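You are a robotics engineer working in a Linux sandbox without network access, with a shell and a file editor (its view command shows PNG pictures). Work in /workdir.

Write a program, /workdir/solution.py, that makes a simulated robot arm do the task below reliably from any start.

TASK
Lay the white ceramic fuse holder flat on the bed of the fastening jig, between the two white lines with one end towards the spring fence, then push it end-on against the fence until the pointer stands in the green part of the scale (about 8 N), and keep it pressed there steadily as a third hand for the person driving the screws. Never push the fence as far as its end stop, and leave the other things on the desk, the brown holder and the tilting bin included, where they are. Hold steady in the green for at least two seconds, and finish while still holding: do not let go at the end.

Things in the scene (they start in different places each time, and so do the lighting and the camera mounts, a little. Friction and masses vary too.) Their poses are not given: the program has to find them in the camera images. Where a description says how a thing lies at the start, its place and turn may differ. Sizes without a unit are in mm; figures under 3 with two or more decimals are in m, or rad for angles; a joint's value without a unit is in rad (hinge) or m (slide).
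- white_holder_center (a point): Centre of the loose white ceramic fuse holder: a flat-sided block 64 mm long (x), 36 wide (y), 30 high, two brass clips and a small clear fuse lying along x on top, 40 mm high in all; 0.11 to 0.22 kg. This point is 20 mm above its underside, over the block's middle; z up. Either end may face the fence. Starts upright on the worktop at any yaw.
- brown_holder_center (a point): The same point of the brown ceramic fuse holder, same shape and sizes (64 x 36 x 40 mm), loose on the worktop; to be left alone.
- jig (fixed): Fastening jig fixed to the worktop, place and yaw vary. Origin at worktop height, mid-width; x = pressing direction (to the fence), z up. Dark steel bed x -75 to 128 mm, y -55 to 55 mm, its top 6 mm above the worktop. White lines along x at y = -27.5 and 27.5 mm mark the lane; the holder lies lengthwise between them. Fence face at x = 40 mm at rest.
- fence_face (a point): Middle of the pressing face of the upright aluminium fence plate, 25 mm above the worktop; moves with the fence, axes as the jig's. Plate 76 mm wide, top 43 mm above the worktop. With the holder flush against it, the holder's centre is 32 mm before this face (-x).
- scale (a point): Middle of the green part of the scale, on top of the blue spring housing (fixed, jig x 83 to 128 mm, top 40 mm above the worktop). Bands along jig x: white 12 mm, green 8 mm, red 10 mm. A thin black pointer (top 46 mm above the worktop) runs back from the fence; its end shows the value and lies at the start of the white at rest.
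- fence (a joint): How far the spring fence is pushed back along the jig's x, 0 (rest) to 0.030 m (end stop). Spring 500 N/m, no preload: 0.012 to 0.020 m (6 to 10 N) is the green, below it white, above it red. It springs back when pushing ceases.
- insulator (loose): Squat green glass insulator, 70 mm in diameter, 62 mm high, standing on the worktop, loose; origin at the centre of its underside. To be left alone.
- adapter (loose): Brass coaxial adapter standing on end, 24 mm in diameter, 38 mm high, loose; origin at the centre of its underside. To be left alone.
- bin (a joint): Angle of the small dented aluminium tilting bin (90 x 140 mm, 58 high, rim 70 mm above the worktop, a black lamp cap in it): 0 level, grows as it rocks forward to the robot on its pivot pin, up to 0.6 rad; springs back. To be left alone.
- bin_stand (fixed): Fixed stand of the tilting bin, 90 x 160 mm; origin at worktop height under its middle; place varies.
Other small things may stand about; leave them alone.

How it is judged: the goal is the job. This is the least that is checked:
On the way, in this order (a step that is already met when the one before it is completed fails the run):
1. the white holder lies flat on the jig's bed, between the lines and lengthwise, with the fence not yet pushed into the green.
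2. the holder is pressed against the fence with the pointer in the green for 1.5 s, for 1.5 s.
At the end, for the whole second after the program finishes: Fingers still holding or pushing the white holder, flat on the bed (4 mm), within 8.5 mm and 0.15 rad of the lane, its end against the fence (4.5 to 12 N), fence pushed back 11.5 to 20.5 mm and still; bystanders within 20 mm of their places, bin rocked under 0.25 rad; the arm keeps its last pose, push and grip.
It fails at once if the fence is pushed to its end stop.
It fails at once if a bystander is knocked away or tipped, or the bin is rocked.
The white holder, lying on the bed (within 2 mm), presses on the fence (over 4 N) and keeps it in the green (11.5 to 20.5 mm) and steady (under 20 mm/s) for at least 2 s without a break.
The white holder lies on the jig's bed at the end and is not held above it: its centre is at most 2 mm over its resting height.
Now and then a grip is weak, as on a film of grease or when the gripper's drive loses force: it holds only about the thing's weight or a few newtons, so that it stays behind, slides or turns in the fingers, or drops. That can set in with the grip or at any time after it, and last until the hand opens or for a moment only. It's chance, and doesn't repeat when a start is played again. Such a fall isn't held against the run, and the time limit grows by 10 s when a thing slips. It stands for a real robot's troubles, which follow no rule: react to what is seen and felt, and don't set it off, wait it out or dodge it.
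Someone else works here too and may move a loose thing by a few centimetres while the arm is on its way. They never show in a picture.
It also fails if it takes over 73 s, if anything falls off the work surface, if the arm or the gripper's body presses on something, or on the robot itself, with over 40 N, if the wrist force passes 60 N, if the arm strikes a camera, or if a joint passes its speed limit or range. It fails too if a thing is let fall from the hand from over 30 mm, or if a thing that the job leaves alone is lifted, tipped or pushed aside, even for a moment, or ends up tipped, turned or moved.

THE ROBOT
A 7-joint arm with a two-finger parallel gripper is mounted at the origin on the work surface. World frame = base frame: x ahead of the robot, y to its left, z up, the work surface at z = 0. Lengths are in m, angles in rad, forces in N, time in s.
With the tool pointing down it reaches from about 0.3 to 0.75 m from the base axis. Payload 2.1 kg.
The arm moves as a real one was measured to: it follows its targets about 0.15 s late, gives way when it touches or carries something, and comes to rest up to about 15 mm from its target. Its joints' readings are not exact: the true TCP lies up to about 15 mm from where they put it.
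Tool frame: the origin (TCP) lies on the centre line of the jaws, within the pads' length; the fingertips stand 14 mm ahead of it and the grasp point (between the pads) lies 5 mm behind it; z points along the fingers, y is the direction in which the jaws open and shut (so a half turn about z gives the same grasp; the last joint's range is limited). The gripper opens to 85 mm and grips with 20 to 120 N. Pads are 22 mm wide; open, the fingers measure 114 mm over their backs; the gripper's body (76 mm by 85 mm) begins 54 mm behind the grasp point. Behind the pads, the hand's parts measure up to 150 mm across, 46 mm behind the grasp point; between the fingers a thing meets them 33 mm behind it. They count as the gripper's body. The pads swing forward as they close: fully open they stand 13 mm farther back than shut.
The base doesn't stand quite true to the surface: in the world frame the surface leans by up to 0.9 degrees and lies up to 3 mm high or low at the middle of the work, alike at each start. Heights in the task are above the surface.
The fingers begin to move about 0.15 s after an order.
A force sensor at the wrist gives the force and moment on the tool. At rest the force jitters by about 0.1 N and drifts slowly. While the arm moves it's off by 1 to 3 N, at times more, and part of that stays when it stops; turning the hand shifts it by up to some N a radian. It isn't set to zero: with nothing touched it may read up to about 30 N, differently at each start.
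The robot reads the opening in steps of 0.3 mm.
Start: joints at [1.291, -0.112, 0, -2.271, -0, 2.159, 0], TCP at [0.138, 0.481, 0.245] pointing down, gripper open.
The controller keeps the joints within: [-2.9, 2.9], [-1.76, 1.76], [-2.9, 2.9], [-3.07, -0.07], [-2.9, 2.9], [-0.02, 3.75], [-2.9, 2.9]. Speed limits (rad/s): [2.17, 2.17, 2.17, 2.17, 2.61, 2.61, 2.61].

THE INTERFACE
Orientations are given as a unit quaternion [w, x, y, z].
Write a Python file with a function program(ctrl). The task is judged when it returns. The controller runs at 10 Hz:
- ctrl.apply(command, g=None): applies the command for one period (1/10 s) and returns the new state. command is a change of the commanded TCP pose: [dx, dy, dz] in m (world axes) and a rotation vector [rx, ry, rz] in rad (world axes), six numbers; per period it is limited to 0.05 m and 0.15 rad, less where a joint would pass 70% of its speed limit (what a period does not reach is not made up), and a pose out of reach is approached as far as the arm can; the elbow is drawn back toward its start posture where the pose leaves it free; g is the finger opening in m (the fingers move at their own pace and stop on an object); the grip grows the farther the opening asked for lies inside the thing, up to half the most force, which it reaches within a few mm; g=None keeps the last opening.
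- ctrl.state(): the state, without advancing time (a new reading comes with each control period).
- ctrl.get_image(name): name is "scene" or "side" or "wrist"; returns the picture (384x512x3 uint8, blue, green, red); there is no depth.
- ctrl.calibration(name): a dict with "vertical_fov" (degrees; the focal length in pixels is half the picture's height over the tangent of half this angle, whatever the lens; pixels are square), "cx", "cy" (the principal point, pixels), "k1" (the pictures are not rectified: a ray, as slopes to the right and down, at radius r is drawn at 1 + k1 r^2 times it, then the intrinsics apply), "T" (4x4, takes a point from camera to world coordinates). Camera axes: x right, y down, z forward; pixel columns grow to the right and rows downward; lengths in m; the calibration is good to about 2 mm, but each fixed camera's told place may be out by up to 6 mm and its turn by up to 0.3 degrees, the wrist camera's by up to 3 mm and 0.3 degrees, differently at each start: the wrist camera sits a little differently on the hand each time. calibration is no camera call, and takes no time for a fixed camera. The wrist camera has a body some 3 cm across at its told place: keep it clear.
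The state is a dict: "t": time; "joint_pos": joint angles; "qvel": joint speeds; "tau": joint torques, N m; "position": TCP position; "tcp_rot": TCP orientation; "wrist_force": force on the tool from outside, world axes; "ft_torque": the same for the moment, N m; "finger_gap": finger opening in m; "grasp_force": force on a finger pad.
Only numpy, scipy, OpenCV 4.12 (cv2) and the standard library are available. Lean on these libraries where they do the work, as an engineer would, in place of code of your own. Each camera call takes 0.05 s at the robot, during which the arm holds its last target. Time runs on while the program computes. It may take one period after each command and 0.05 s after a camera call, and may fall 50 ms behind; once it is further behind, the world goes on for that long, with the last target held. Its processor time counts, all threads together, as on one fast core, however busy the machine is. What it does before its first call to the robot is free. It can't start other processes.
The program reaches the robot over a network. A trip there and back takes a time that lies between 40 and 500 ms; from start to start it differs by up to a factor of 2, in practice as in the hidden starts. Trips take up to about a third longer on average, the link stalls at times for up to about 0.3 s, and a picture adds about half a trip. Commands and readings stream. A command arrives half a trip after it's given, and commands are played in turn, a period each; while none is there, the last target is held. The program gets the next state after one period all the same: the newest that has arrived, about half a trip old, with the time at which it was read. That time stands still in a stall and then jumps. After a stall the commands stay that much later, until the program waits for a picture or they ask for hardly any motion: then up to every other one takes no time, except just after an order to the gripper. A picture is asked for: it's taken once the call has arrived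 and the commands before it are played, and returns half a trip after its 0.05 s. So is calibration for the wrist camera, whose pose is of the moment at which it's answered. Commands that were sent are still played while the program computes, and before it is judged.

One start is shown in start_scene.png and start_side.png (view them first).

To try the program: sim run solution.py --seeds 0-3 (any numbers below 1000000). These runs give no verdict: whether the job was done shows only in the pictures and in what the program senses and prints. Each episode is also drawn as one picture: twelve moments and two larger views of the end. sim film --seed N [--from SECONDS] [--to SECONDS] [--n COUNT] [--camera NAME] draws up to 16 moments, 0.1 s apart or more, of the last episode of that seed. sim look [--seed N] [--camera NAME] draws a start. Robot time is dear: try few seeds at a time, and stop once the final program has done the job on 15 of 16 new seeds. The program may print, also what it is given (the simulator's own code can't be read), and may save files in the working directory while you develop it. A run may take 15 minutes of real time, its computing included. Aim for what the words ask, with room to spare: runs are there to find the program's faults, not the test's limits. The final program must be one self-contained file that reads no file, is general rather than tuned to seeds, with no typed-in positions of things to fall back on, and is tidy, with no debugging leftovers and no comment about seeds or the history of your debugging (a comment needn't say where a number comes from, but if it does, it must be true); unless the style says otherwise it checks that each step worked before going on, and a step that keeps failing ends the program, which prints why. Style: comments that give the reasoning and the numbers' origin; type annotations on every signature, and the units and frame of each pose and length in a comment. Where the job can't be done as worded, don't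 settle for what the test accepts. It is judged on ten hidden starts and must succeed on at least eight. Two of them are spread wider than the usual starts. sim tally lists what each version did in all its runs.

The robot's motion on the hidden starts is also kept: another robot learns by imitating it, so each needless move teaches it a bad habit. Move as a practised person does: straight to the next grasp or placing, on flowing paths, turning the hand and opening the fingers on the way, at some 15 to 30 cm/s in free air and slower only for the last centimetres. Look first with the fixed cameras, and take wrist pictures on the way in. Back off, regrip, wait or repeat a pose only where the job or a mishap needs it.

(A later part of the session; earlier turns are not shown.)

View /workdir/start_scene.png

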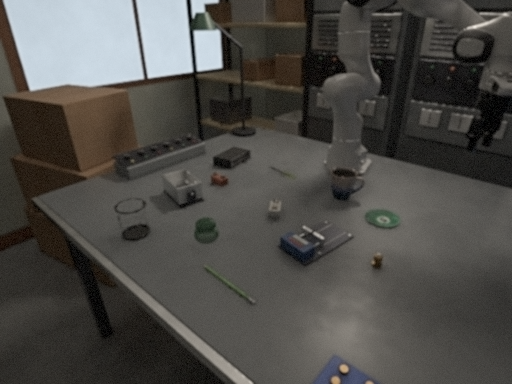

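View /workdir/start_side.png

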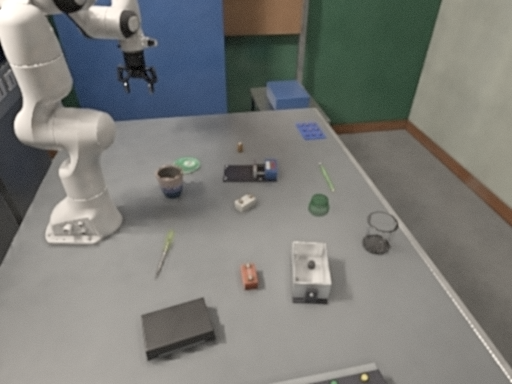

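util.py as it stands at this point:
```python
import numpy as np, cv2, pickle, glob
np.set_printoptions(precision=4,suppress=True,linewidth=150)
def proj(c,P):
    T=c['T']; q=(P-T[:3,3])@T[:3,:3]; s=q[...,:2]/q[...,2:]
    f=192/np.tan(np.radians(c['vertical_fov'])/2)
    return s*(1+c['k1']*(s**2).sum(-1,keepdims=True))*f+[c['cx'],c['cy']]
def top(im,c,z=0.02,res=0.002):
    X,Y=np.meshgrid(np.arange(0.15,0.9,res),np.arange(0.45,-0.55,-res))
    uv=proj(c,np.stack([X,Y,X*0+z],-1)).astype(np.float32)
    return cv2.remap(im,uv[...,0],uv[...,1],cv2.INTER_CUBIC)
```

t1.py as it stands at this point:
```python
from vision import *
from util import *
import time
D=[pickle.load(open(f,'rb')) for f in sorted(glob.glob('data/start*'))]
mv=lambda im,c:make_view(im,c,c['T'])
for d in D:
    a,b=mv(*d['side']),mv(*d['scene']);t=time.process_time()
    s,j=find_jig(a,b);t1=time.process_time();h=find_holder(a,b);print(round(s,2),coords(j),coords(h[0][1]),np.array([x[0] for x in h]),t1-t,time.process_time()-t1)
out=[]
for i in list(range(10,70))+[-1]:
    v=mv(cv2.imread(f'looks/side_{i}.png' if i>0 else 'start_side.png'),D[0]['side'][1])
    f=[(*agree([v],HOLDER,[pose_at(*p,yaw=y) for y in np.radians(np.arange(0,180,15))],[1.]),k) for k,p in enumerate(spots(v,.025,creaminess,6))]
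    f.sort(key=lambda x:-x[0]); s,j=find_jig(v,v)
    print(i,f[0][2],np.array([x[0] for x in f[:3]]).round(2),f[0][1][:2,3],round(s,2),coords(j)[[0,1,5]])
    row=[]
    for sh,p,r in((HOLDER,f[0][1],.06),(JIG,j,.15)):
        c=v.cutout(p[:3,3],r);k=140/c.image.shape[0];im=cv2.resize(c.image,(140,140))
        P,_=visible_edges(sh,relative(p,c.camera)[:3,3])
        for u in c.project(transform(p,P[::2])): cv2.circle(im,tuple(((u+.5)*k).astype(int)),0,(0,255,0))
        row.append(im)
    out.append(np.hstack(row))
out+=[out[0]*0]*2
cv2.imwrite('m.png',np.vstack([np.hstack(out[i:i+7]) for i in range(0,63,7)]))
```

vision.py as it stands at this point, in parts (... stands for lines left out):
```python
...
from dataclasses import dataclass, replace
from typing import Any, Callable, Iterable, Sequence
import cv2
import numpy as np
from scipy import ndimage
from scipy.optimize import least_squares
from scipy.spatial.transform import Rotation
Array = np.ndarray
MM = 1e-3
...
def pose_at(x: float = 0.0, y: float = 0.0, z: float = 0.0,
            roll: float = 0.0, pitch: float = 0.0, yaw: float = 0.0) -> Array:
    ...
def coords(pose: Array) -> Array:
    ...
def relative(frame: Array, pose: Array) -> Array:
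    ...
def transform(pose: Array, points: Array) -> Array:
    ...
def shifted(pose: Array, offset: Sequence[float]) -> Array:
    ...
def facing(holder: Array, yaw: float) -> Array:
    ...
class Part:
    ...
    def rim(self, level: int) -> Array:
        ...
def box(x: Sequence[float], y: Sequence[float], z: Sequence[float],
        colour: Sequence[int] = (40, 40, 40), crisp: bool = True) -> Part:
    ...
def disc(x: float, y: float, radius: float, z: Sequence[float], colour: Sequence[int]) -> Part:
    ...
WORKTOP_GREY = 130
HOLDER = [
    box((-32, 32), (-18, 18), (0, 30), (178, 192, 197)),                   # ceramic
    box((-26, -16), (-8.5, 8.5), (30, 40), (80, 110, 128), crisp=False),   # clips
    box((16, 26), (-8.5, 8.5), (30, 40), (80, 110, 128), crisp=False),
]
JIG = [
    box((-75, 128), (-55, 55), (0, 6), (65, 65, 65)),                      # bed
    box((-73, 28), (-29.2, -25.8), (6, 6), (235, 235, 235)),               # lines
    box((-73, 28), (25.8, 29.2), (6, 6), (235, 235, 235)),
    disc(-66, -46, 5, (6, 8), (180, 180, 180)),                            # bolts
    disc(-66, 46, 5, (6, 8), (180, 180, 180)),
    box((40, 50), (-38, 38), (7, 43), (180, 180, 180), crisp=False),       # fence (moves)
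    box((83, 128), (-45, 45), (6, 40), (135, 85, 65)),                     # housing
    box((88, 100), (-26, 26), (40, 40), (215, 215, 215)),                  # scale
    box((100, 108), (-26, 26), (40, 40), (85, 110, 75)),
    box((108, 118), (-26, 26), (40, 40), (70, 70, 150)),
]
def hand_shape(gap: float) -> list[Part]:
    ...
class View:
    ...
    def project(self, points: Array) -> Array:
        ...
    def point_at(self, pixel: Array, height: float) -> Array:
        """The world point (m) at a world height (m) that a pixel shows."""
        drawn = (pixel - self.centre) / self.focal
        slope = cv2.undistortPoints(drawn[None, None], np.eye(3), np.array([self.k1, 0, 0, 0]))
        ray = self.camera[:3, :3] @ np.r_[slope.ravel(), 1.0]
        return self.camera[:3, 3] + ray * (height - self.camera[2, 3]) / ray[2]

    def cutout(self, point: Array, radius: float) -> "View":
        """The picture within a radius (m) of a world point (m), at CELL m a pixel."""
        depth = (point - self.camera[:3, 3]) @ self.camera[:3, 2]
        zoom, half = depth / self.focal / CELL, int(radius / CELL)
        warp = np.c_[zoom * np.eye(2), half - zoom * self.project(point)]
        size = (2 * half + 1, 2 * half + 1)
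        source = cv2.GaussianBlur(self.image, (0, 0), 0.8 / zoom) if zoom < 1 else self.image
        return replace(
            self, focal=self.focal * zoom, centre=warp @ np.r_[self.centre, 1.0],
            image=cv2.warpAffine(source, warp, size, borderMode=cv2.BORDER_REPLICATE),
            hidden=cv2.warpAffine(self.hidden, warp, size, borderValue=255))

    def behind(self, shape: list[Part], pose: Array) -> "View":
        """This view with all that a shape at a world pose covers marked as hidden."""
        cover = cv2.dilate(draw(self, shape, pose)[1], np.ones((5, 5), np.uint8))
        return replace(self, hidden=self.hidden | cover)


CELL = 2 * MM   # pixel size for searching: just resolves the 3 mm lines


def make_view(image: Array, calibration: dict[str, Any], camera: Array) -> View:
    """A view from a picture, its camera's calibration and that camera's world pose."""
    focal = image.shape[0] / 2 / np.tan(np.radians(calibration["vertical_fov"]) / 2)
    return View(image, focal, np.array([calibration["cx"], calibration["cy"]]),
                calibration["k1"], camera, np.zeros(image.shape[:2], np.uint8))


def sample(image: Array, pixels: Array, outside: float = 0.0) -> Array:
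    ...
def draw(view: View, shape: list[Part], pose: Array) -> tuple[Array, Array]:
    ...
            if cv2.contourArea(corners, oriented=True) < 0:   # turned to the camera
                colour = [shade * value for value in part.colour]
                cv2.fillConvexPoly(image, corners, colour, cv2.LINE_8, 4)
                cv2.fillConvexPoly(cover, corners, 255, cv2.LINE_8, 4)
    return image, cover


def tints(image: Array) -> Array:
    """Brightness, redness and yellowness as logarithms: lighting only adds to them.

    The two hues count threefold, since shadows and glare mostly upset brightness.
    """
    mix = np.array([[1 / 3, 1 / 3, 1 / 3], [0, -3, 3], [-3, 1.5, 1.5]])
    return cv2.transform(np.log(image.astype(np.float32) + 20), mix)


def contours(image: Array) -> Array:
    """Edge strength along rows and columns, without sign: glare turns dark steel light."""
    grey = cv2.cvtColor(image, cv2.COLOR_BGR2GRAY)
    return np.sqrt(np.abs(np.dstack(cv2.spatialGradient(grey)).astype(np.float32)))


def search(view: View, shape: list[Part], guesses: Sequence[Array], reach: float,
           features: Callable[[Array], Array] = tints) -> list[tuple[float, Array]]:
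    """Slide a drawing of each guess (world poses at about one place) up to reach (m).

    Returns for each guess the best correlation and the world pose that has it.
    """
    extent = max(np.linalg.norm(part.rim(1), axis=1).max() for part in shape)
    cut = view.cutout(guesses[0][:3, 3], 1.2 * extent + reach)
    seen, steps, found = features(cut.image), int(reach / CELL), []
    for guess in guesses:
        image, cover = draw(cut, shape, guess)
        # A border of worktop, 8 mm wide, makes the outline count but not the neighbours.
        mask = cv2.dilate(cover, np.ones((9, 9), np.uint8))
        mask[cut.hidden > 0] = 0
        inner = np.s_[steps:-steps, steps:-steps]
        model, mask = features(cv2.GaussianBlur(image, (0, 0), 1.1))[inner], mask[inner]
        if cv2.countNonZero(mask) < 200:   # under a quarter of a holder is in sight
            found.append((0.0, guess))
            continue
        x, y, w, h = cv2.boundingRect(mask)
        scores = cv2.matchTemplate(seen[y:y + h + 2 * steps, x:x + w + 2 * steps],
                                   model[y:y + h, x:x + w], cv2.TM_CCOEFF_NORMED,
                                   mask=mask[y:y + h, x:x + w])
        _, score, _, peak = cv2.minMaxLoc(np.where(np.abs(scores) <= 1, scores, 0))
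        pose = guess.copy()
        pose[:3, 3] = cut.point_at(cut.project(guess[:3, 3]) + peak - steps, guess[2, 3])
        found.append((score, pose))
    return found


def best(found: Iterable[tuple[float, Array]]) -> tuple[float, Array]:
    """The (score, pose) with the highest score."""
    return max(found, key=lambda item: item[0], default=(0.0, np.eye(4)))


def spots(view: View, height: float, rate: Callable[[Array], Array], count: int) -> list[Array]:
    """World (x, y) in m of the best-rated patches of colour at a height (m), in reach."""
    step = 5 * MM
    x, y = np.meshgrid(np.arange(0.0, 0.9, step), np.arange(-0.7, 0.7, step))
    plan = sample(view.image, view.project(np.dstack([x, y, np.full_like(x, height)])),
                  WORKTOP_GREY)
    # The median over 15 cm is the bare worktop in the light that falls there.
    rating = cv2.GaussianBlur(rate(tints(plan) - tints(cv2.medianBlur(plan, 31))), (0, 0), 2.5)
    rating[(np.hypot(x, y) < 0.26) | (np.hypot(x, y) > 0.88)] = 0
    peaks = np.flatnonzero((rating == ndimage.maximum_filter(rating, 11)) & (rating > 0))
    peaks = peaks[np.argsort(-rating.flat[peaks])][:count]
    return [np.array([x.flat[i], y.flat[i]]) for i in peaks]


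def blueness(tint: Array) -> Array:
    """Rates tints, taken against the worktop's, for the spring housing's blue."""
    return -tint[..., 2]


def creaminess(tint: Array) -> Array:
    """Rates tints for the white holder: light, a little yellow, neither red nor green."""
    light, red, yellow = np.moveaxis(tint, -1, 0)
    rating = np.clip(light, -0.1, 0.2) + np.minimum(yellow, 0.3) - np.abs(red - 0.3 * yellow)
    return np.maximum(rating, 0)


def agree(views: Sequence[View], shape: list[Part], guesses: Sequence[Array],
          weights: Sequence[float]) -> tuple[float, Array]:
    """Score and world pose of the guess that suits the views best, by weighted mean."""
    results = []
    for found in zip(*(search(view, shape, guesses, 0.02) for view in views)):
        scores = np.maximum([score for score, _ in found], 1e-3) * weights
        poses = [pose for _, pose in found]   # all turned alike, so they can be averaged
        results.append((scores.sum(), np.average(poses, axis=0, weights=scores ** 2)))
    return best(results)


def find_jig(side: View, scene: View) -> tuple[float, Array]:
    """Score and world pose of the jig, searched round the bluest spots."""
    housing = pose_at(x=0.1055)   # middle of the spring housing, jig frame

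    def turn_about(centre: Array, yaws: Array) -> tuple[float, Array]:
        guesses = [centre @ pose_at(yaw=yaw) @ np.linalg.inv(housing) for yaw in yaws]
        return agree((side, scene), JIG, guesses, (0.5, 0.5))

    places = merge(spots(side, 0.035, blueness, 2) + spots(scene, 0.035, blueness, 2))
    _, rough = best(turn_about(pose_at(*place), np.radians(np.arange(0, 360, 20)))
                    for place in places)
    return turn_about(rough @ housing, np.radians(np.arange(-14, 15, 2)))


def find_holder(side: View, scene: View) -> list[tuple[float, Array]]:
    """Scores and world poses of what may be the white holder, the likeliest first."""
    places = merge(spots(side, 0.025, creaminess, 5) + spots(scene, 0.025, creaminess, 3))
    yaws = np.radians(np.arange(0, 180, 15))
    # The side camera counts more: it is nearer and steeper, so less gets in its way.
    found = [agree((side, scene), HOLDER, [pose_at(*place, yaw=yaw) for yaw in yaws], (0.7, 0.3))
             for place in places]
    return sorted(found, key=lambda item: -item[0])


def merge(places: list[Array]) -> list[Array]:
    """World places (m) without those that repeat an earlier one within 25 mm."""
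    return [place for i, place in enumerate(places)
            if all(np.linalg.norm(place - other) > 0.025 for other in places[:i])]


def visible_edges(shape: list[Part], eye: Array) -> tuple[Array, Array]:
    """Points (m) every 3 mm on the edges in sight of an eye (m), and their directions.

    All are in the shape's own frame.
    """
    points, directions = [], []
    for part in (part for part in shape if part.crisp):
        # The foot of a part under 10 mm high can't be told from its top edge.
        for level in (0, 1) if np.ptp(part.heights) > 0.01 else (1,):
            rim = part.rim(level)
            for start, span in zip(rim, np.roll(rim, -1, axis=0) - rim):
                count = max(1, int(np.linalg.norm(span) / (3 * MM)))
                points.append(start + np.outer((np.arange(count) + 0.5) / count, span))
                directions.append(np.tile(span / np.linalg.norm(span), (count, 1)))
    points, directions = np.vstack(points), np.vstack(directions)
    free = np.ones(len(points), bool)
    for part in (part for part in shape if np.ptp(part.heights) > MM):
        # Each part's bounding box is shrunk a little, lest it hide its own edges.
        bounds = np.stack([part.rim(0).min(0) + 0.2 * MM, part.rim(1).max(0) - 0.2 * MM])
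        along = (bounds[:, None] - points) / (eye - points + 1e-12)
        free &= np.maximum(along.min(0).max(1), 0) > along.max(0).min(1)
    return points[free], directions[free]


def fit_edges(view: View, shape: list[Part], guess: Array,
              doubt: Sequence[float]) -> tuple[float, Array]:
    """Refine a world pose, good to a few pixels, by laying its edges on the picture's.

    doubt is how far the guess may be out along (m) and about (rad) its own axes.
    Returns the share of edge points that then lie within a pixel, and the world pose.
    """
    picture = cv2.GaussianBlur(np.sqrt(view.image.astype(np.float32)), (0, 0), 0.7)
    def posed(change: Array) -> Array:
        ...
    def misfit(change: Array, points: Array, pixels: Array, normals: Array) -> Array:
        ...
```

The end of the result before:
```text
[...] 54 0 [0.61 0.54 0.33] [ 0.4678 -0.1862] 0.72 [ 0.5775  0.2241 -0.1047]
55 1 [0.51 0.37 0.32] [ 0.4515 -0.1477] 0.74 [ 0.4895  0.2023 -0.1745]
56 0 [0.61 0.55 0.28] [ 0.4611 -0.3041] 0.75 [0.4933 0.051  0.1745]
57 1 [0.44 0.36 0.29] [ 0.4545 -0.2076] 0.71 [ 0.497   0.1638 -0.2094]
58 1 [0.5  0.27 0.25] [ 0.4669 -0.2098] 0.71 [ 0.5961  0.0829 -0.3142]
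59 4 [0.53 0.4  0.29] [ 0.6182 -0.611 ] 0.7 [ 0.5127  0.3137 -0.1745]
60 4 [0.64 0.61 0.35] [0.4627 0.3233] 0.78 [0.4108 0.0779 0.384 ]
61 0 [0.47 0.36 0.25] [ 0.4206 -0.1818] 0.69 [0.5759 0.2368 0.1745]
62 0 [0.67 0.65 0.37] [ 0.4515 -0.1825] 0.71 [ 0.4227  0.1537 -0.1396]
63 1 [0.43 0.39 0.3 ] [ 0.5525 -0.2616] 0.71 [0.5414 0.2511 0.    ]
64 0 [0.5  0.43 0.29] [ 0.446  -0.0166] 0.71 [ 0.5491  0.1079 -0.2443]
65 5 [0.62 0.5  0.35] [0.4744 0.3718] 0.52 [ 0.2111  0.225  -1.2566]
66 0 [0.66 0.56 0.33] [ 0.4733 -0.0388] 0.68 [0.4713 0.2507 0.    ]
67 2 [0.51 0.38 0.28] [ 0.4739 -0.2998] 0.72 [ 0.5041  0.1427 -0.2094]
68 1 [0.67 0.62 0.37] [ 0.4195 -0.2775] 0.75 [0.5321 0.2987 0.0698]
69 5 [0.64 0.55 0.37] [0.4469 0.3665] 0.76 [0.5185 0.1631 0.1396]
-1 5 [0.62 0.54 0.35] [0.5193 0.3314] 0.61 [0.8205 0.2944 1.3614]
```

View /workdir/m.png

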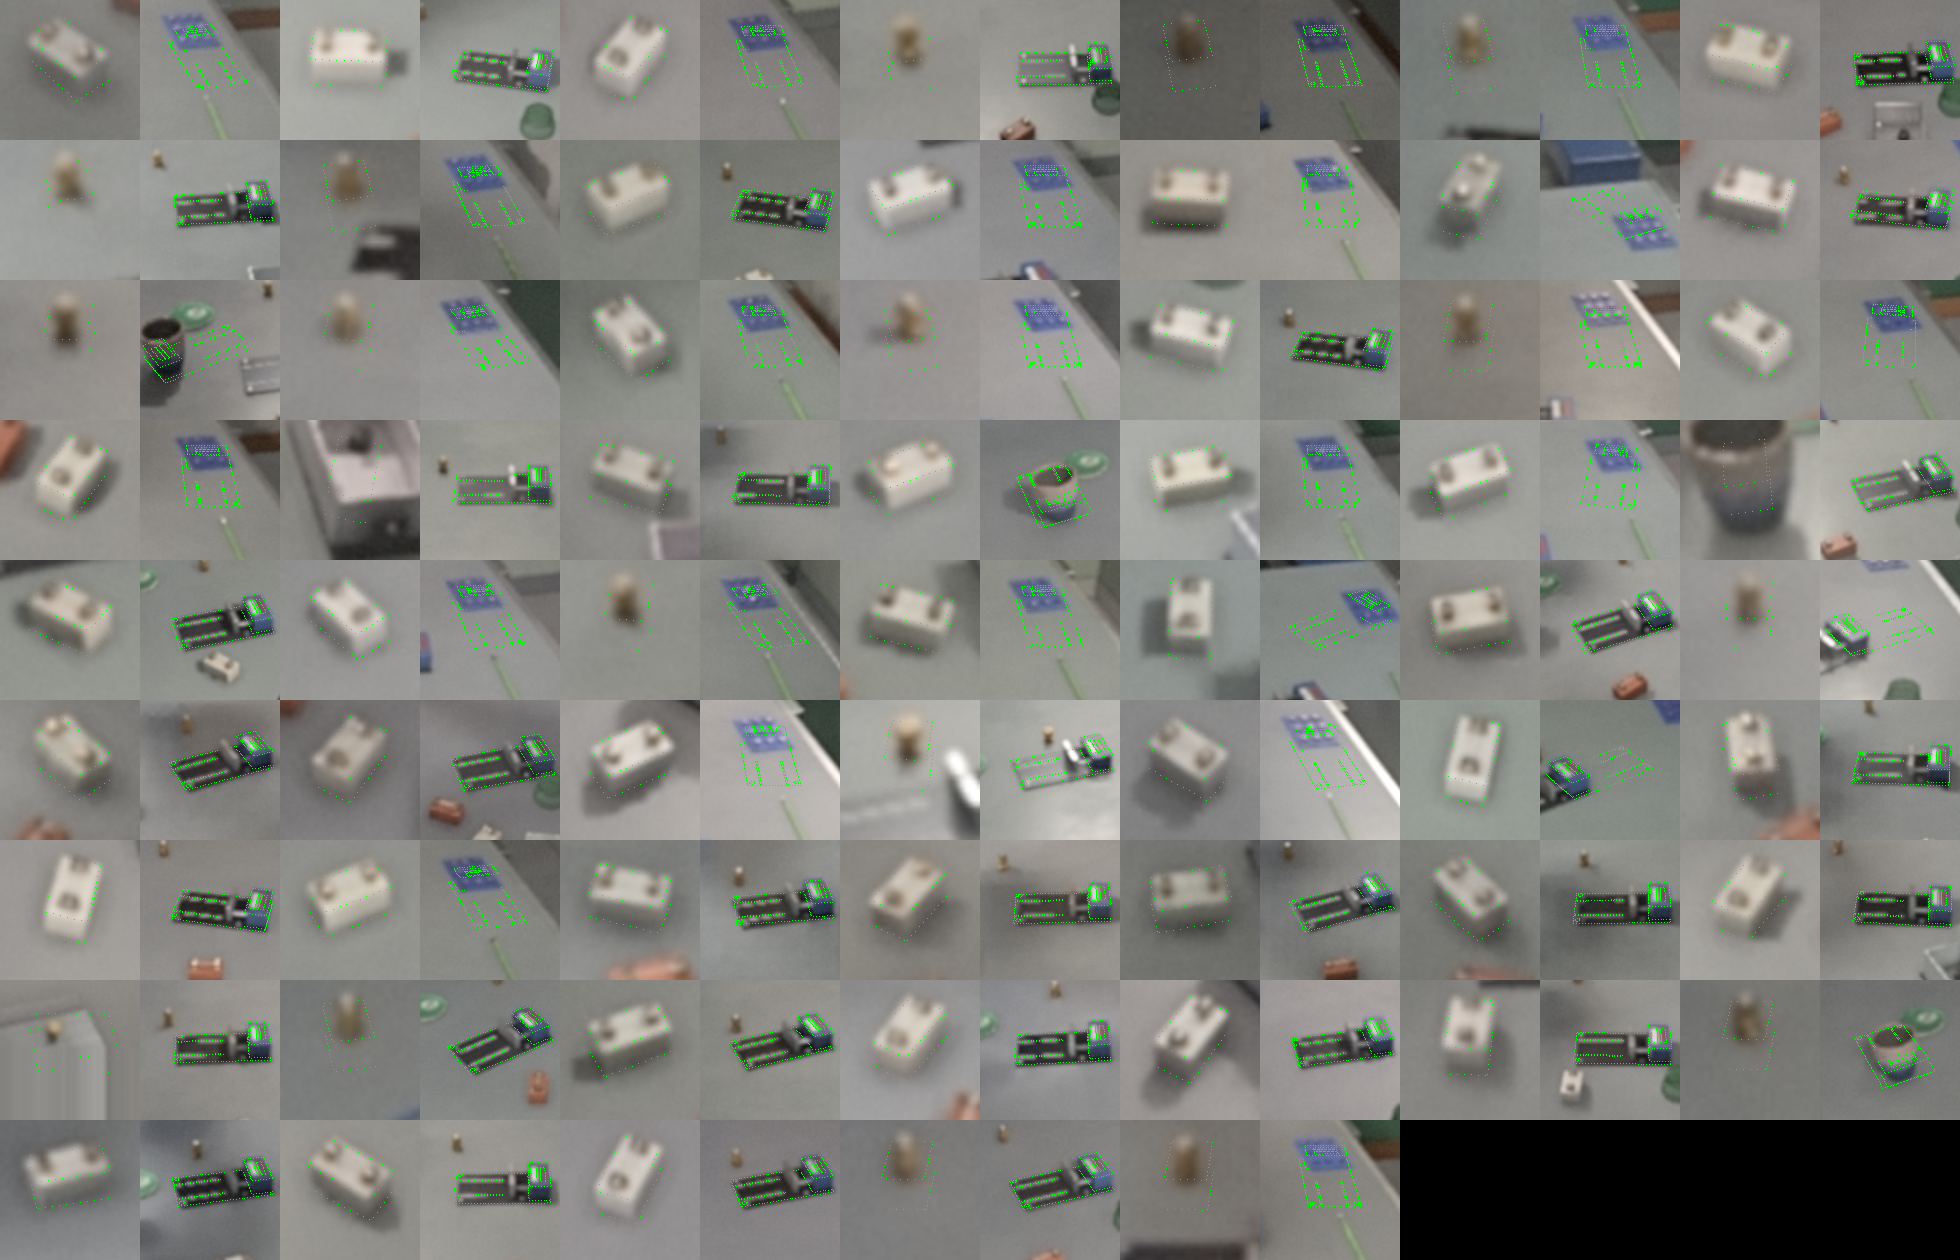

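```bash
cd /workdir; cat > cal.py <<'E'
from vision import *
from util import *
D=[pickle.load(open(f,'rb')) for f in sorted(glob.glob('data/start*'))]
sift=cv2.SIFT_create(contrastThreshold=0.015)
def kp(im):
    g=cv2.cvtColor(im,6).astype('f');g=np.clip(g*110/g.mean(),0,255).astype('u1');return sift.detectAndCompute(g,None)
refs={n:[(make_view(*d[n],d[n][1]['T']),kp(d[n][0])) for d in D] for n in('side','scene')}
out={k:{n:d[n] for n in refs} for k,d in enumerate(D)}
for i in list(range(10,70))+[-1]:
    out[i]={}
    for n in refs:
        im=cv2.imread(f'looks/{n}_{i}.png' if i>0 else f'start_{n}.png');k,de=kp(im);P=[];U=[]
        for v,(k0,d0) in refs[n]:
            for a,b in cv2.BFMatcher().knnMatch(d0,de,2):
                u0,u=np.array(k0[a.queryIdx].pt),np.array(k[a.trainIdx].pt)
                if a.distance<.8*b.distance and np.linalg.norm(u-u0)<35 and u0[1]>110:
                    p=v.point_at(u0,.02)
                    if -.3<p[0]<1.0 and -1<p[1]<.7 and not(.35<p[0]<.78 and -.45<p[1]<.42): P.append(p);U.append(u)
        P,U=np.array(P),np.array(U);c=dict(D[0][n][1]);T0=c['T'].copy();T0[:3,3]=np.mean([d[n][1]['T'][:3,3] for d in D],0)
        f=lambda x:np.r_[(proj({**c,'T':T0@pose_at(*x)},P)-U).ravel(),x[:3]/.012]
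        r=least_squares(f,np.zeros(6),loss='soft_l1');r=least_squares(f,r.x,loss='cauchy')
        c['T']=T0@pose_at(*r.x);out[i][n]=(im,c)
        if len(P)<25 or np.median(abs(r.fun))>.7:print(i,n,len(P),np.median(abs(r.fun)))
pickle.dump(out,open('data/looks.pkl','wb'))
E
python3 cal.py
python3 - <<'E'
s=open('/workdir/vision.py').read()
a=s.index('def tints'); b=s.index('def visible_edges')
new='''def tints(image: Array) -> Array:
    """Brightness, redness and yellowness as logarithms: lighting only adds to them.

    The two hues count threefold, since shadows and glare mostly upset brightness.
    """
    mix = np.array([[1 / 3, 1 / 3, 1 / 3], [0, -3, 3], [-3, 1.5, 1.5]])
    return cv2.transform(np.log(image.astype(np.float32) + 20), mix)


def holder_features(image: Array) -> Array:
    """Tints against the worktop's, cut off below it so that shadows do not count."""
    tint = tints(image)
    tint -= np.median(tint[::3, ::3], axis=(0, 1))
    tint[..., 0] = np.clip(tint[..., 0], -0.05, 0.4)
    return tint


def jig_features(image: Array) -> Array:
    """Edge strength without sign, since glare turns the dark bed light, and the hues."""
    tint = tints(image)
    slope = cv2.magnitude(cv2.Sobel(tint[..., 0], -1, 1, 0), cv2.Sobel(tint[..., 0], -1, 0, 1))
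    tint[..., 0] = np.sqrt(slope)
    return tint


def likeness(seen: Array, drawn: Array) -> float:
    """Concordance (at most 1) of two lists of features, the mean of brightness and hue.

    Unlike correlation it minds strength, and so tells brass or brown from cream.
    """
    seen, drawn = seen - seen.mean(0), drawn - drawn.mean(0)
    shared, total = 2 * (seen * drawn).sum(0), (seen ** 2 + drawn ** 2).sum(0) + 1e-6
    return float(shared[0] / total[0] + shared[1:].sum() / total[1:].sum()) / 2


def search(view: View, shape: list[Part], guesses: Sequence[Array], reach: float,
           cell: float) -> list[tuple[float, Array]]:
    """Slide a drawing of each guess (world poses close together) over the picture.

    It is slid up to reach (m) in steps of cell (m). Returns for each guess the
    likeness at the best place and the world pose there.
    """
    features = jig_features if shape is JIG else holder_features
    corners = np.vstack([transform(guess, shape[0].rim(1)) for guess in guesses])
    middle = corners.mean(0)
    radius = np.linalg.norm(corners - middle, axis=1).max() + 0.02 + reach
    cut = view.cutout(middle, radius, cell)
    seen, steps, found = features(cut.image), int(reach / cell), []
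    inner = np.s_[steps:-steps, steps:-steps]
    for guess in guesses:
        image, cover = draw(cut, shape, guess)
        # A narrow border of worktop makes the outline count, but not the neighbours.
        mask = (cv2.dilate(cover, np.ones((7, 7), np.uint8)) * (cut.hidden == 0))[inner]
        if cv2.countNonZero(mask) <= 0.2 * cv2.countNonZero(cover):
            found.append((0.0, guess))
            continue
        x, y, w, h = cv2.boundingRect(mask)
        mask = mask[y:y + h, x:x + w]
        drawn = features(cv2.GaussianBlur(image, (0, 0), 1.0))[inner][y:y + h, x:x + w]
        near = seen[y:y + h + 2 * steps, x:x + w + 2 * steps]
        scores = cv2.matchTemplate(near, drawn, cv2.TM_CCOEFF_NORMED, mask=mask)
        u, v = cv2.minMaxLoc(np.where(np.abs(scores) <= 1, scores, 0))[3]
        pose = guess.copy()
        pose[:3, 3] = cut.point_at(cut.project(guess[:3, 3]) + (u, v) - steps, guess[2, 3])
        found.append((likeness(near[v:v + h, u:u + w][mask > 0], drawn[mask > 0]), pose))
    return found


def best(found: Iterable[tuple[float, Array]]) -> tuple[float, Array]:
    """The (score, pose) with the highest score."""
    return max(found, key=lambda item: item[0], default=(0.0, np.eye(4)))


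def agree(views: Sequence[View], shape: list[Part], guesses: Sequence[Array],
          cell: float) -> tuple[float, Array]:
    """Likeness and world pose of the guess that suits the fixed views best; cell in m."""
    results = []
    for found in zip(*(search(view, shape, guesses, 0.021, cell) for view in views)):
        # Squares, so that a clear view outweighs one that is blocked or dazzled.
        weights = np.maximum([score for score, _ in found], 0.01) ** 2
        poses = [pose for _, pose in found]   # all turned alike, so they can be averaged
        results.append((np.sqrt(weights.mean()), np.average(poses, axis=0, weights=weights)))
    return best(results)


def spots(views: Sequence[View], height: float, rate: Callable[[Array], Array],
          count: int) -> list[Array]:
    """World (x, y) in m of each view's best-rated patches of colour at a height (m)."""
    x, y = np.meshgrid(np.arange(0.0, 1.0, 5 * MM), np.arange(-0.8, 0.8, 5 * MM))
    # The arm's reach (0.3 to 0.75 m), and the length of the jig beyond it.
    in_reach = (np.hypot(x, y) > 0.27) & (np.hypot(x, y) < 0.87)
    places: list[Array] = []
    for view in views:
        pixels = view.project(np.dstack([x, y, np.full_like(x, height)]))
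        plan = sample(view.image, pixels, WORKTOP_GREY)
        # The median over 15 cm is the bare worktop in the light that falls there.
        rating = rate(tints(plan) - tints(cv2.medianBlur(plan, 31)))
        # Band-pass: patches a few cm across count, wide ones and long borders do not.
        rating = cv2.GaussianBlur(rating, (0, 0), 2.5) - cv2.GaussianBlur(rating, (0, 0), 10)
        usable = in_reach & (sample(view.hidden, pixels, 255) == 0)
        peaks = np.flatnonzero((rating == ndimage.maximum_filter(rating, 11)) & usable)
        for peak in peaks[np.argsort(-rating.flat[peaks])][:count]:
            place = np.array([x.flat[peak], y.flat[peak]])
            if all(np.linalg.norm(place - other) > 0.02 for other in places):
                places.append(place)
    return places


def blueness(tint: Array) -> Array:
    """Rates tints for the spring housing: blue, with the scale on it filled in."""
    blue = np.clip(-tint[..., 2], 0.0, 1.0)
    return cv2.blur(cv2.morphologyEx(blue, cv2.MORPH_CLOSE, np.ones((9, 9))), (13, 13))


def creaminess(tint: Array) -> Array:
    """Rates tints for the white holder: light, a little yellow, neither red nor green."""
    light, red, yellow = np.moveaxis(tint, -1, 0)
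    rating = np.clip(light, -0.05, 0.1) + np.minimum(yellow, 0.3) - np.abs(red - 0.3 * yellow)
    return np.maximum(rating, 0)


def find_jig(views: Sequence[View]) -> tuple[float, Array]:
    """Likeness and world pose of the jig in the fixed views, tried round blue spots."""
    housing = pose_at(x=0.1055)   # middle of the spring housing, jig frame

    def turn_about(centre: Array, degrees: Iterable[int], cell: float) -> tuple[float, Array]:
        guesses = [centre @ pose_at(yaw=np.radians(turn)) @ np.linalg.inv(housing)
                   for turn in degrees]
        return agree(views, JIG, guesses, cell)

    _, rough = best(turn_about(pose_at(*place), range(0, 360, 20), 5 * MM)
                    for place in spots(views, 0.03, blueness, 2))
    return turn_about(rough @ housing, range(-15, 16, 3), 3 * MM)


def find_holder(views: Sequence[View]) -> list[tuple[float, Array]]:
    """Likeness and world pose of what may be the white holder, the likeliest first."""
    yaws = np.radians(range(0, 180, 15))
    found = [agree(views, HOLDER, [pose_at(*place, yaw=yaw) for yaw in yaws], 2.5 * MM)
             for place in spots(views, 0.025, creaminess, 4)]
    return sorted(found, key=lambda item: -item[0])


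'''
s=s[:a]+new+s[b:]
s=s.replace('def cutout(self, point: Array, radius: float)','def cutout(self, point: Array, radius: float, cell: float)').replace('at CELL m a pixel','at cell m a pixel').replace('depth / self.focal / CELL, int(radius / CELL)','depth / self.focal / cell, int(radius / cell)').replace('CELL = 2 * MM   # pixel size for searching: just resolves the 3 mm lines\n\n\n','')
open('/workdir/vision.py','w').write(s)
E
cat > t1.py <<'E'
import sys,importlib
globals().update(vars(importlib.import_module(sys.argv[1])))
from util import *
import time
from multiprocessing import Pool
D=pickle.load(open('data/looks.pkl','rb'))
mv=lambda im,c:make_view(im,c,c['T'])
__name__='__main__'
def one(i):
    d=D[i];vs=mv(*d['side']),mv(*d['scene']);t=time.process_time()
    s,j=find_jig(vs);t1=time.process_time();h=find_holder(vs);t2=time.process_time()
    rk=[int(np.argmin([np.linalg.norm(p-h[0][1][:2,3]) for p in spots([v],.025,creaminess,10)])) for v in vs]
    txt=f"{i} {s:.2f} {coords(j)[[0,1,5]].round(2)} {coords(h[0][1])[[0,1,5]].round(2)} {np.round([x[0] for x in h[:2]],2)} {rk} {t1-t:.2f} {t2-t1:.2f}"
    row=[]
    for sh,p,r in((HOLDER,h[0][1],.06),(JIG,j,.15)):
        c=vs[0].cutout(p[:3,3],r,r/70.1);im=c.image.copy()
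        P,_=visible_edges(sh,relative(p,c.camera)[:3,3])
        for u in c.project(transform(p,P[::2])): cv2.circle(im,tuple((u+.5).astype(int)),0 if r>.1 else 1,(0,0,255))
        row.append(im)
    return txt,np.hstack(row)
R=Pool(4).map(one,list(D));out=[r[1] for r in R];print('\n'.join(r[0] for r in R))
out+=[out[0]*0]*5
cv2.imwrite('m.png',np.vstack([np.hstack(out[i:i+7]) for i in range(0,70,7)]))
E
OPENBLAS_NUM_THREADS=1 python3 t1.py vision
```

View /workdir/m.png

```text
10 side 116 1.1623884361487171
10 scene 168 1.0864907430465678
11 side 50 0.9036148012090166
11 scene 79 2.0721538802374653
12 scene 34 1.3301343650917374
13 side 114 1.0488369686130674
13 scene 218 1.0346268878687397
14 side 63 1.248348343338563
14 scene 73 0.9607722936496543
15 side 45 1.165534303243902
15 scene 49 1.1142285441075614
16 side 49 0.9300919253136328
16 scene 58 1.1677381143994126
17 side 148 0.9569969299654986
17 scene 185 1.4508876204125443
18 side 55 0.7821933322442192
18 scene 137 1.3737348258698034
19 side 55 0.8704120922305378
19 scene 32 1.9254788086106203
20 side 44 0.8222764901412347
20 scene 47 1.6641355556339477
21 side 75 0.876126484143299
21 scene 118 1.0821831718474186
22 side 112 1.193930370959663
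22 scene 150 1.1095901699792279
23 side 63 1.195300086380712
23 scene 64 0.9169782353079654
24 side 131 0.9270496950989013
24 scene 189 1.251772980161121
25 side 57 1.44728038920789
25 scene 100 1.4172278087490895
26 side 52 0.8154029036851398
26 scene 118 1.1176140212455152
27 side 39 0.8056326372897047
27 scene 63 1.1276042528900234
28 side 39 1.0826411984257902
28 scene 48 0.9595177463071605
29 scene 133 1.0680460545851247
30 side 42 0.836395804130234
30 scene 69 1.6988380634264786
31 side 46 0.7414256999746272
31 scene 74 2.598751547339134
32 side 126 0.8499494294129022
32 scene 182 1.1211928794057826
33 side 95 1.0707344000446142
33 scene 139 1.278903706097784
34 side 34 0.9283955982259613
34 scene 34 1.3740524462137387
35 side 56 0.7968725610888328
35 scene 105 1.2627192672283059
36 side 31 1.488778675567545
36 scene 49 1.3202685612142204
37 side 94 1.2897490265165743
37 scene 138 1.5914790187395056
38 side 23 1.1474522100040758
38 scene 69 1.2214389414002937
39 side 38 1.1765605780175008
39 scene 71 1.0776289946160773
40 side 126 0.889840716557444
40 scene 151 1.0881147350095262
41 side 66 1.2359292022822501
41 scene 88 1.2321939271234328
42 side 62 1.6489003502991295
42 scene 82 1.331443850173443
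43 side 118 1.0212966339800005
43 scene 175 1.3087528909154855
44 side 126 1.2958116810670361
44 scene 161 1.1732559320721805
45 side 104 0.765891767462108
45 scene 134 1.4189151617234756
46 side 47 1.1915535749995172
46 scene 83 1.5331196348475942
47 side 102 0.7451049883374452
47 scene 146 1.2302532830886719
48 side 127 1.0618826355492388
48 scene 204 1.0510339862744615
49 side 86 0.8740105336987085
49 scene 122 1.1753649409570244
50 side 22 0.8770826168241115
50 scene 14 1.5093741708417667
51 side 114 1.0750877401289358
51 scene 178 1.496153019958797
52 side 23 1.0908909298557479
52 scene 30 2.182001446395134
53 side 50 1.2559901682291752
53 scene 52 1.3365510199406856
54 side 61 0.9035117585880243
54 scene 135 2.035216071006687
55 side 174 0.9668047846888044
55 scene 188 1.358970401561379
56 side 125 0.9994368934976592
56 scene 177 1.4753618655221885
57 side 140 0.9076248920383989
57 scene 177 1.482924545091238
58 side 66 1.09795615979084
58 scene 139 1.158203252621206
59 side 82 0.8479930002793878
59 scene 128 1.2781689927506505
60 side 35 1.0186100274603405
60 scene 30 3.164726215849271
61 side 62 0.7374457180920047
61 scene 84 1.276223491647471
62 side 67 1.077152994132291
62 scene 127 1.8786127723259938
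63 side 97 1.0675344509332945
63 scene 125 1.0072233810601574
64 side 137 0.802041930768894
64 scene 191 1.2813557363870984
65 side 36 1.1126704380994852
65 scene 45 1.3657492328429157
66 scene 95 1.3941239321231649
67 side 129 0.9493621503575014
67 scene 167 1.526932455407831
68 side 68 1.2443481376647583
68 scene 55 3.2022255936547595
69 side 42 0.8031857647087235
69 scene 44 0.9635922377096904
-1 side 76 0.8788693186049841
-1 scene 86 1.937251775847983
0 0.71 [0.41 0.2  0.05] [ 0.56 -0.33  0.  ] [0.55 0.55] [1, 2] 0.54 0.44
1 0.71 [0.53 0.09 0.35] [ 0.61 -0.31  1.05] [0.58 0.34] [0, 3] 0.62 0.48
2 0.68 [ 0.55  0.07 -0.4 ] [ 0.46 -0.35  2.36] [0.63 0.39] [0, 1] 0.53 0.51
3 0.54 [ 0.51  0.22 -0.35] [0.59 0.2  2.62] [0.37 0.3 ] [0, 3] 0.57 0.55
10 0.63 [ 0.51  0.03 -0.3 ] [ 0.43 -0.18  2.36] [0.52 0.52] [2, 2] 0.63 0.59
11 0.53 [ 0.61  0.13 -0.4 ] [ 0.45 -0.15  2.88] [0.56 0.31] [2, 4] 0.60 0.56
12 0.59 [ 0.44  0.26 -0.24] [ 0.56 -0.2   0.79] [0.55 0.55] [2, 3] 0.62 0.56
13 0.58 [ 0.58  0.08 -0.19] [ 0.53 -0.2   2.62] [0.55 0.35] [3, 4] 0.59 0.58
14 0.67 [0.51 0.17 0.3 ] [ 0.58 -0.05  1.05] [0.53 0.32] [3, 4] 0.63 0.49
15 0.69 [ 0.49  0.15 -0.4 ] [ 0.42 -0.09  0.52] [0.61 0.4 ] [2, 8] 0.60 0.61
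16 0.64 [ 0.61  0.05 -0.1 ] [ 0.36 -0.22  2.62] [0.66 0.66] [0, 0] 0.59 0.60
17 0.66 [ 0.55  0.14 -0.1 ] [ 0.46 -0.18  1.57] [0.59 0.42] [2, 6] 0.65 0.61
18 0.52 [ 0.5   0.26 -0.35] [ 0.51 -0.14  2.88] [0.62 0.35] [0, 4] 0.61 0.48
19 0.70 [ 0.54  0.2  -0.35] [ 0.47 -0.06  0.52] [0.61 0.36] [1, 4] 0.61 0.56
20 0.57 [0.6  0.04 0.  ] [ 0.5  -0.09  0.26] [0.55 0.36] [1, 3] 0.66 0.53
21 0.69 [ 0.46  0.18 -0.35] [ 0.54 -0.09  2.88] [0.68 0.67] [0, 2] 0.60 0.58
22 0.64 [0.44 0.16 0.1 ] [ 0.49 -0.07  1.05] [0.53 0.38] [1, 3] 0.60 0.48
23 0.68 [ 0.58  0.25 -0.35] [ 0.57 -0.2   2.62] [0.64 0.64] [1, 3] 0.60 0.54
24 0.61 [0.46 0.05 0.  ] [ 0.53 -0.31  1.57] [0.4  0.33] [2, 5] 0.63 0.56
25 0.64 [ 0.62 -0.02 -0.09] [ 0.4  -0.25  2.36] [0.6  0.59] [0, 2] 0.60 0.55
26 0.65 [0.43 0.15 0.16] [0.53 0.17 1.57] [0.36 0.29] [0, 0] 0.60 0.50
27 0.70 [ 0.48  0.02 -0.16] [ 0.37 -0.28  1.57] [0.5 0.4] [0, 3] 0.59 0.47
28 0.67 [ 0.53  0.28 -0.4 ] [0.23 0.16 1.83] [0.3  0.28] [2, 6] 0.59 0.47
29 0.63 [ 0.55  0.09 -0.19] [ 0.41 -0.33  0.52] [0.48 0.47] [0, 2] 0.59 0.54
30 0.70 [0.47 0.1  0.05] [0.55 0.1  2.88] [0.35 0.33] [0, 1] 0.62 0.48
31 0.57 [ 0.52 -0.02  0.  ] [ 0.57 -0.21  0.79] [0.59 0.58] [0, 1] 0.60 0.57
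32 0.61 [ 0.52  0.26 -0.16] [0.6  0.25 2.88] [0.36 0.3 ] [1, 1] 0.57 0.54
33 0.60 [ 0.48  0.16 -0.19] [ 0.56 -0.21  2.62] [0.64 0.64] [0, 2] 0.62 0.51
34 0.63 [0.48 0.2  0.1 ] [ 0.5  -0.11  0.26] [0.59 0.59] [0, 3] 0.60 0.55
35 0.58 [0.46 0.17 0.35] [ 0.5  -0.22  0.  ] [0.65 0.63] [0, 0] 0.64 0.55
36 0.70 [ 0.48  0.11 -0.1 ] [ 0.38 -0.31  0.26] [0.55 0.38] [2, 5] 0.58 0.56
37 0.59 [0.56 0.05 0.16] [ 0.39 -0.33  0.79] [0.41 0.38] [7, 3] 0.64 0.60
38 0.70 [0.45 0.07 0.1 ] [ 0.45 -0.07  2.36] [0.68 0.33] [1, 3] 0.60 0.48
39 0.60 [ 0.55  0.27 -0.16] [ 0.45 -0.07  2.09] [0.61 0.41] [1, 2] 0.66 0.48
40 0.63 [ 0.49  0.11 -0.35] [ 0.49 -0.14  2.09] [0.63 0.4 ] [0, 1] 0.65 0.52
41 0.68 [0.51 0.27 0.24] [ 0.58 -0.21  2.36] [0.61 0.36] [1, 3] 0.61 0.48
42 0.69 [0.52 0.11 0.16] [ 0.52 -0.23  1.31] [0.63 0.34] [1, 3] 0.65 0.50
43 0.67 [0.44 0.08 0.3 ] [ 0.45 -0.33  0.  ] [0.64 0.64] [0, 2] 0.65 0.59
44 0.58 [0.58 0.11 0.35] [ 0.57 -0.32  0.79] [0.47 0.28] [0, 3] 0.64 0.49
45 0.72 [0.51 0.2  0.24] [ 0.54 -0.18  2.09] [0.56 0.35] [0, 1] 0.60 0.47
46 0.64 [ 0.62 -0.02  0.1 ] [ 0.55 -0.24  0.79] [0.61 0.4 ] [0, 0] 0.63 0.52
47 0.66 [ 0.49  0.06 -0.3 ] [ 0.54 -0.29  0.26] [0.5  0.27] [0, 3] 0.61 0.47
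48 0.55 [0.48 0.24 0.16] [ 0.59 -0.19  0.26] [0.51 0.5 ] [1, 3] 0.57 0.55
49 0.67 [0.51 0.2  0.1 ] [ 0.39 -0.29  2.36] [0.58 0.38] [0, 2] 0.62 0.47
50 0.69 [0.45 0.19 0.35] [0.52 0.23 2.88] [0.35 0.32] [0, 0] 0.59 0.53
51 0.61 [ 0.48  0.13 -0.24] [ 0.51 -0.17  1.57] [0.54 0.43] [0, 2] 0.64 0.52
52 0.65 [ 0.54  0.12 -0.4 ] [ 0.6  -0.31  1.05] [0.51 0.41] [1, 4] 0.60 0.59
53 0.69 [0.4  0.25 0.35] [ 0.42 -0.2   0.26] [0.61 0.61] [0, 1] 0.54 0.50
54 0.69 [0.57 0.2  0.05] [ 0.48 -0.2   2.62] [0.59 0.35] [0, 5] 0.61 0.56
55 0.61 [ 0.52  0.21 -0.19] [ 0.47 -0.14  0.79] [0.56 0.43] [1, 1] 0.66 0.52
56 0.71 [0.52 0.09 0.21] [ 0.48 -0.29  2.88] [0.62 0.62] [0, 2] 0.65 0.56
57 0.64 [ 0.5   0.18 -0.16] [ 0.47 -0.2   2.09] [0.5  0.37] [2, 5] 0.64 0.53
58 0.65 [ 0.59  0.08 -0.24] [ 0.47 -0.22  1.05] [0.55 0.25] [1, 3] 0.60 0.47
59 0.69 [ 0.49  0.29 -0.1 ] [ 0.52 -0.02  2.36] [0.55 0.34] [0, 2] 0.60 0.49
60 0.64 [0.43 0.09 0.4 ] [ 0.39 -0.39  2.88] [0.59 0.39] [1, 6] 0.56 0.53
61 0.69 [0.56 0.26 0.19] [ 0.41 -0.16  0.26] [0.52 0.43] [0, 3] 0.63 0.57
62 0.67 [ 0.44  0.16 -0.19] [ 0.46 -0.18  0.79] [0.64 0.37] [0, 2] 0.63 0.45
63 0.70 [0.56 0.24 0.  ] [ 0.57 -0.26  0.79] [0.5  0.33] [0, 2] 0.60 0.48
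64 0.62 [ 0.53  0.09 -0.16] [ 0.43 -0.04  1.31] [0.53 0.41] [1, 4] 0.63 0.59
65 0.65 [ 0.51  0.13 -0.3 ] [ 0.55 -0.01  0.  ] [0.6  0.57] [0, 1] 0.61 0.55
66 0.61 [0.45 0.25 0.1 ] [ 0.46 -0.04  0.  ] [0.63 0.37] [0, 4] 0.63 0.55
67 0.65 [ 0.5   0.15 -0.16] [ 0.48 -0.3   2.36] [0.6 0.4] [3, 3] 0.60 0.47
68 0.66 [0.53 0.3  0.1 ] [ 0.42 -0.27  1.05] [0.54 0.39] [1, 2] 0.54 0.47
69 0.71 [0.53 0.15 0.21] [ 0.47 -0.21  2.88] [0.56 0.34] [0, 3] 0.57 0.43
-1 0.53 [ 0.5   0.2  -0.16] [0.48 0.01 0.52] [0.57 0.55] [1, 1] 0.46 0.51
```

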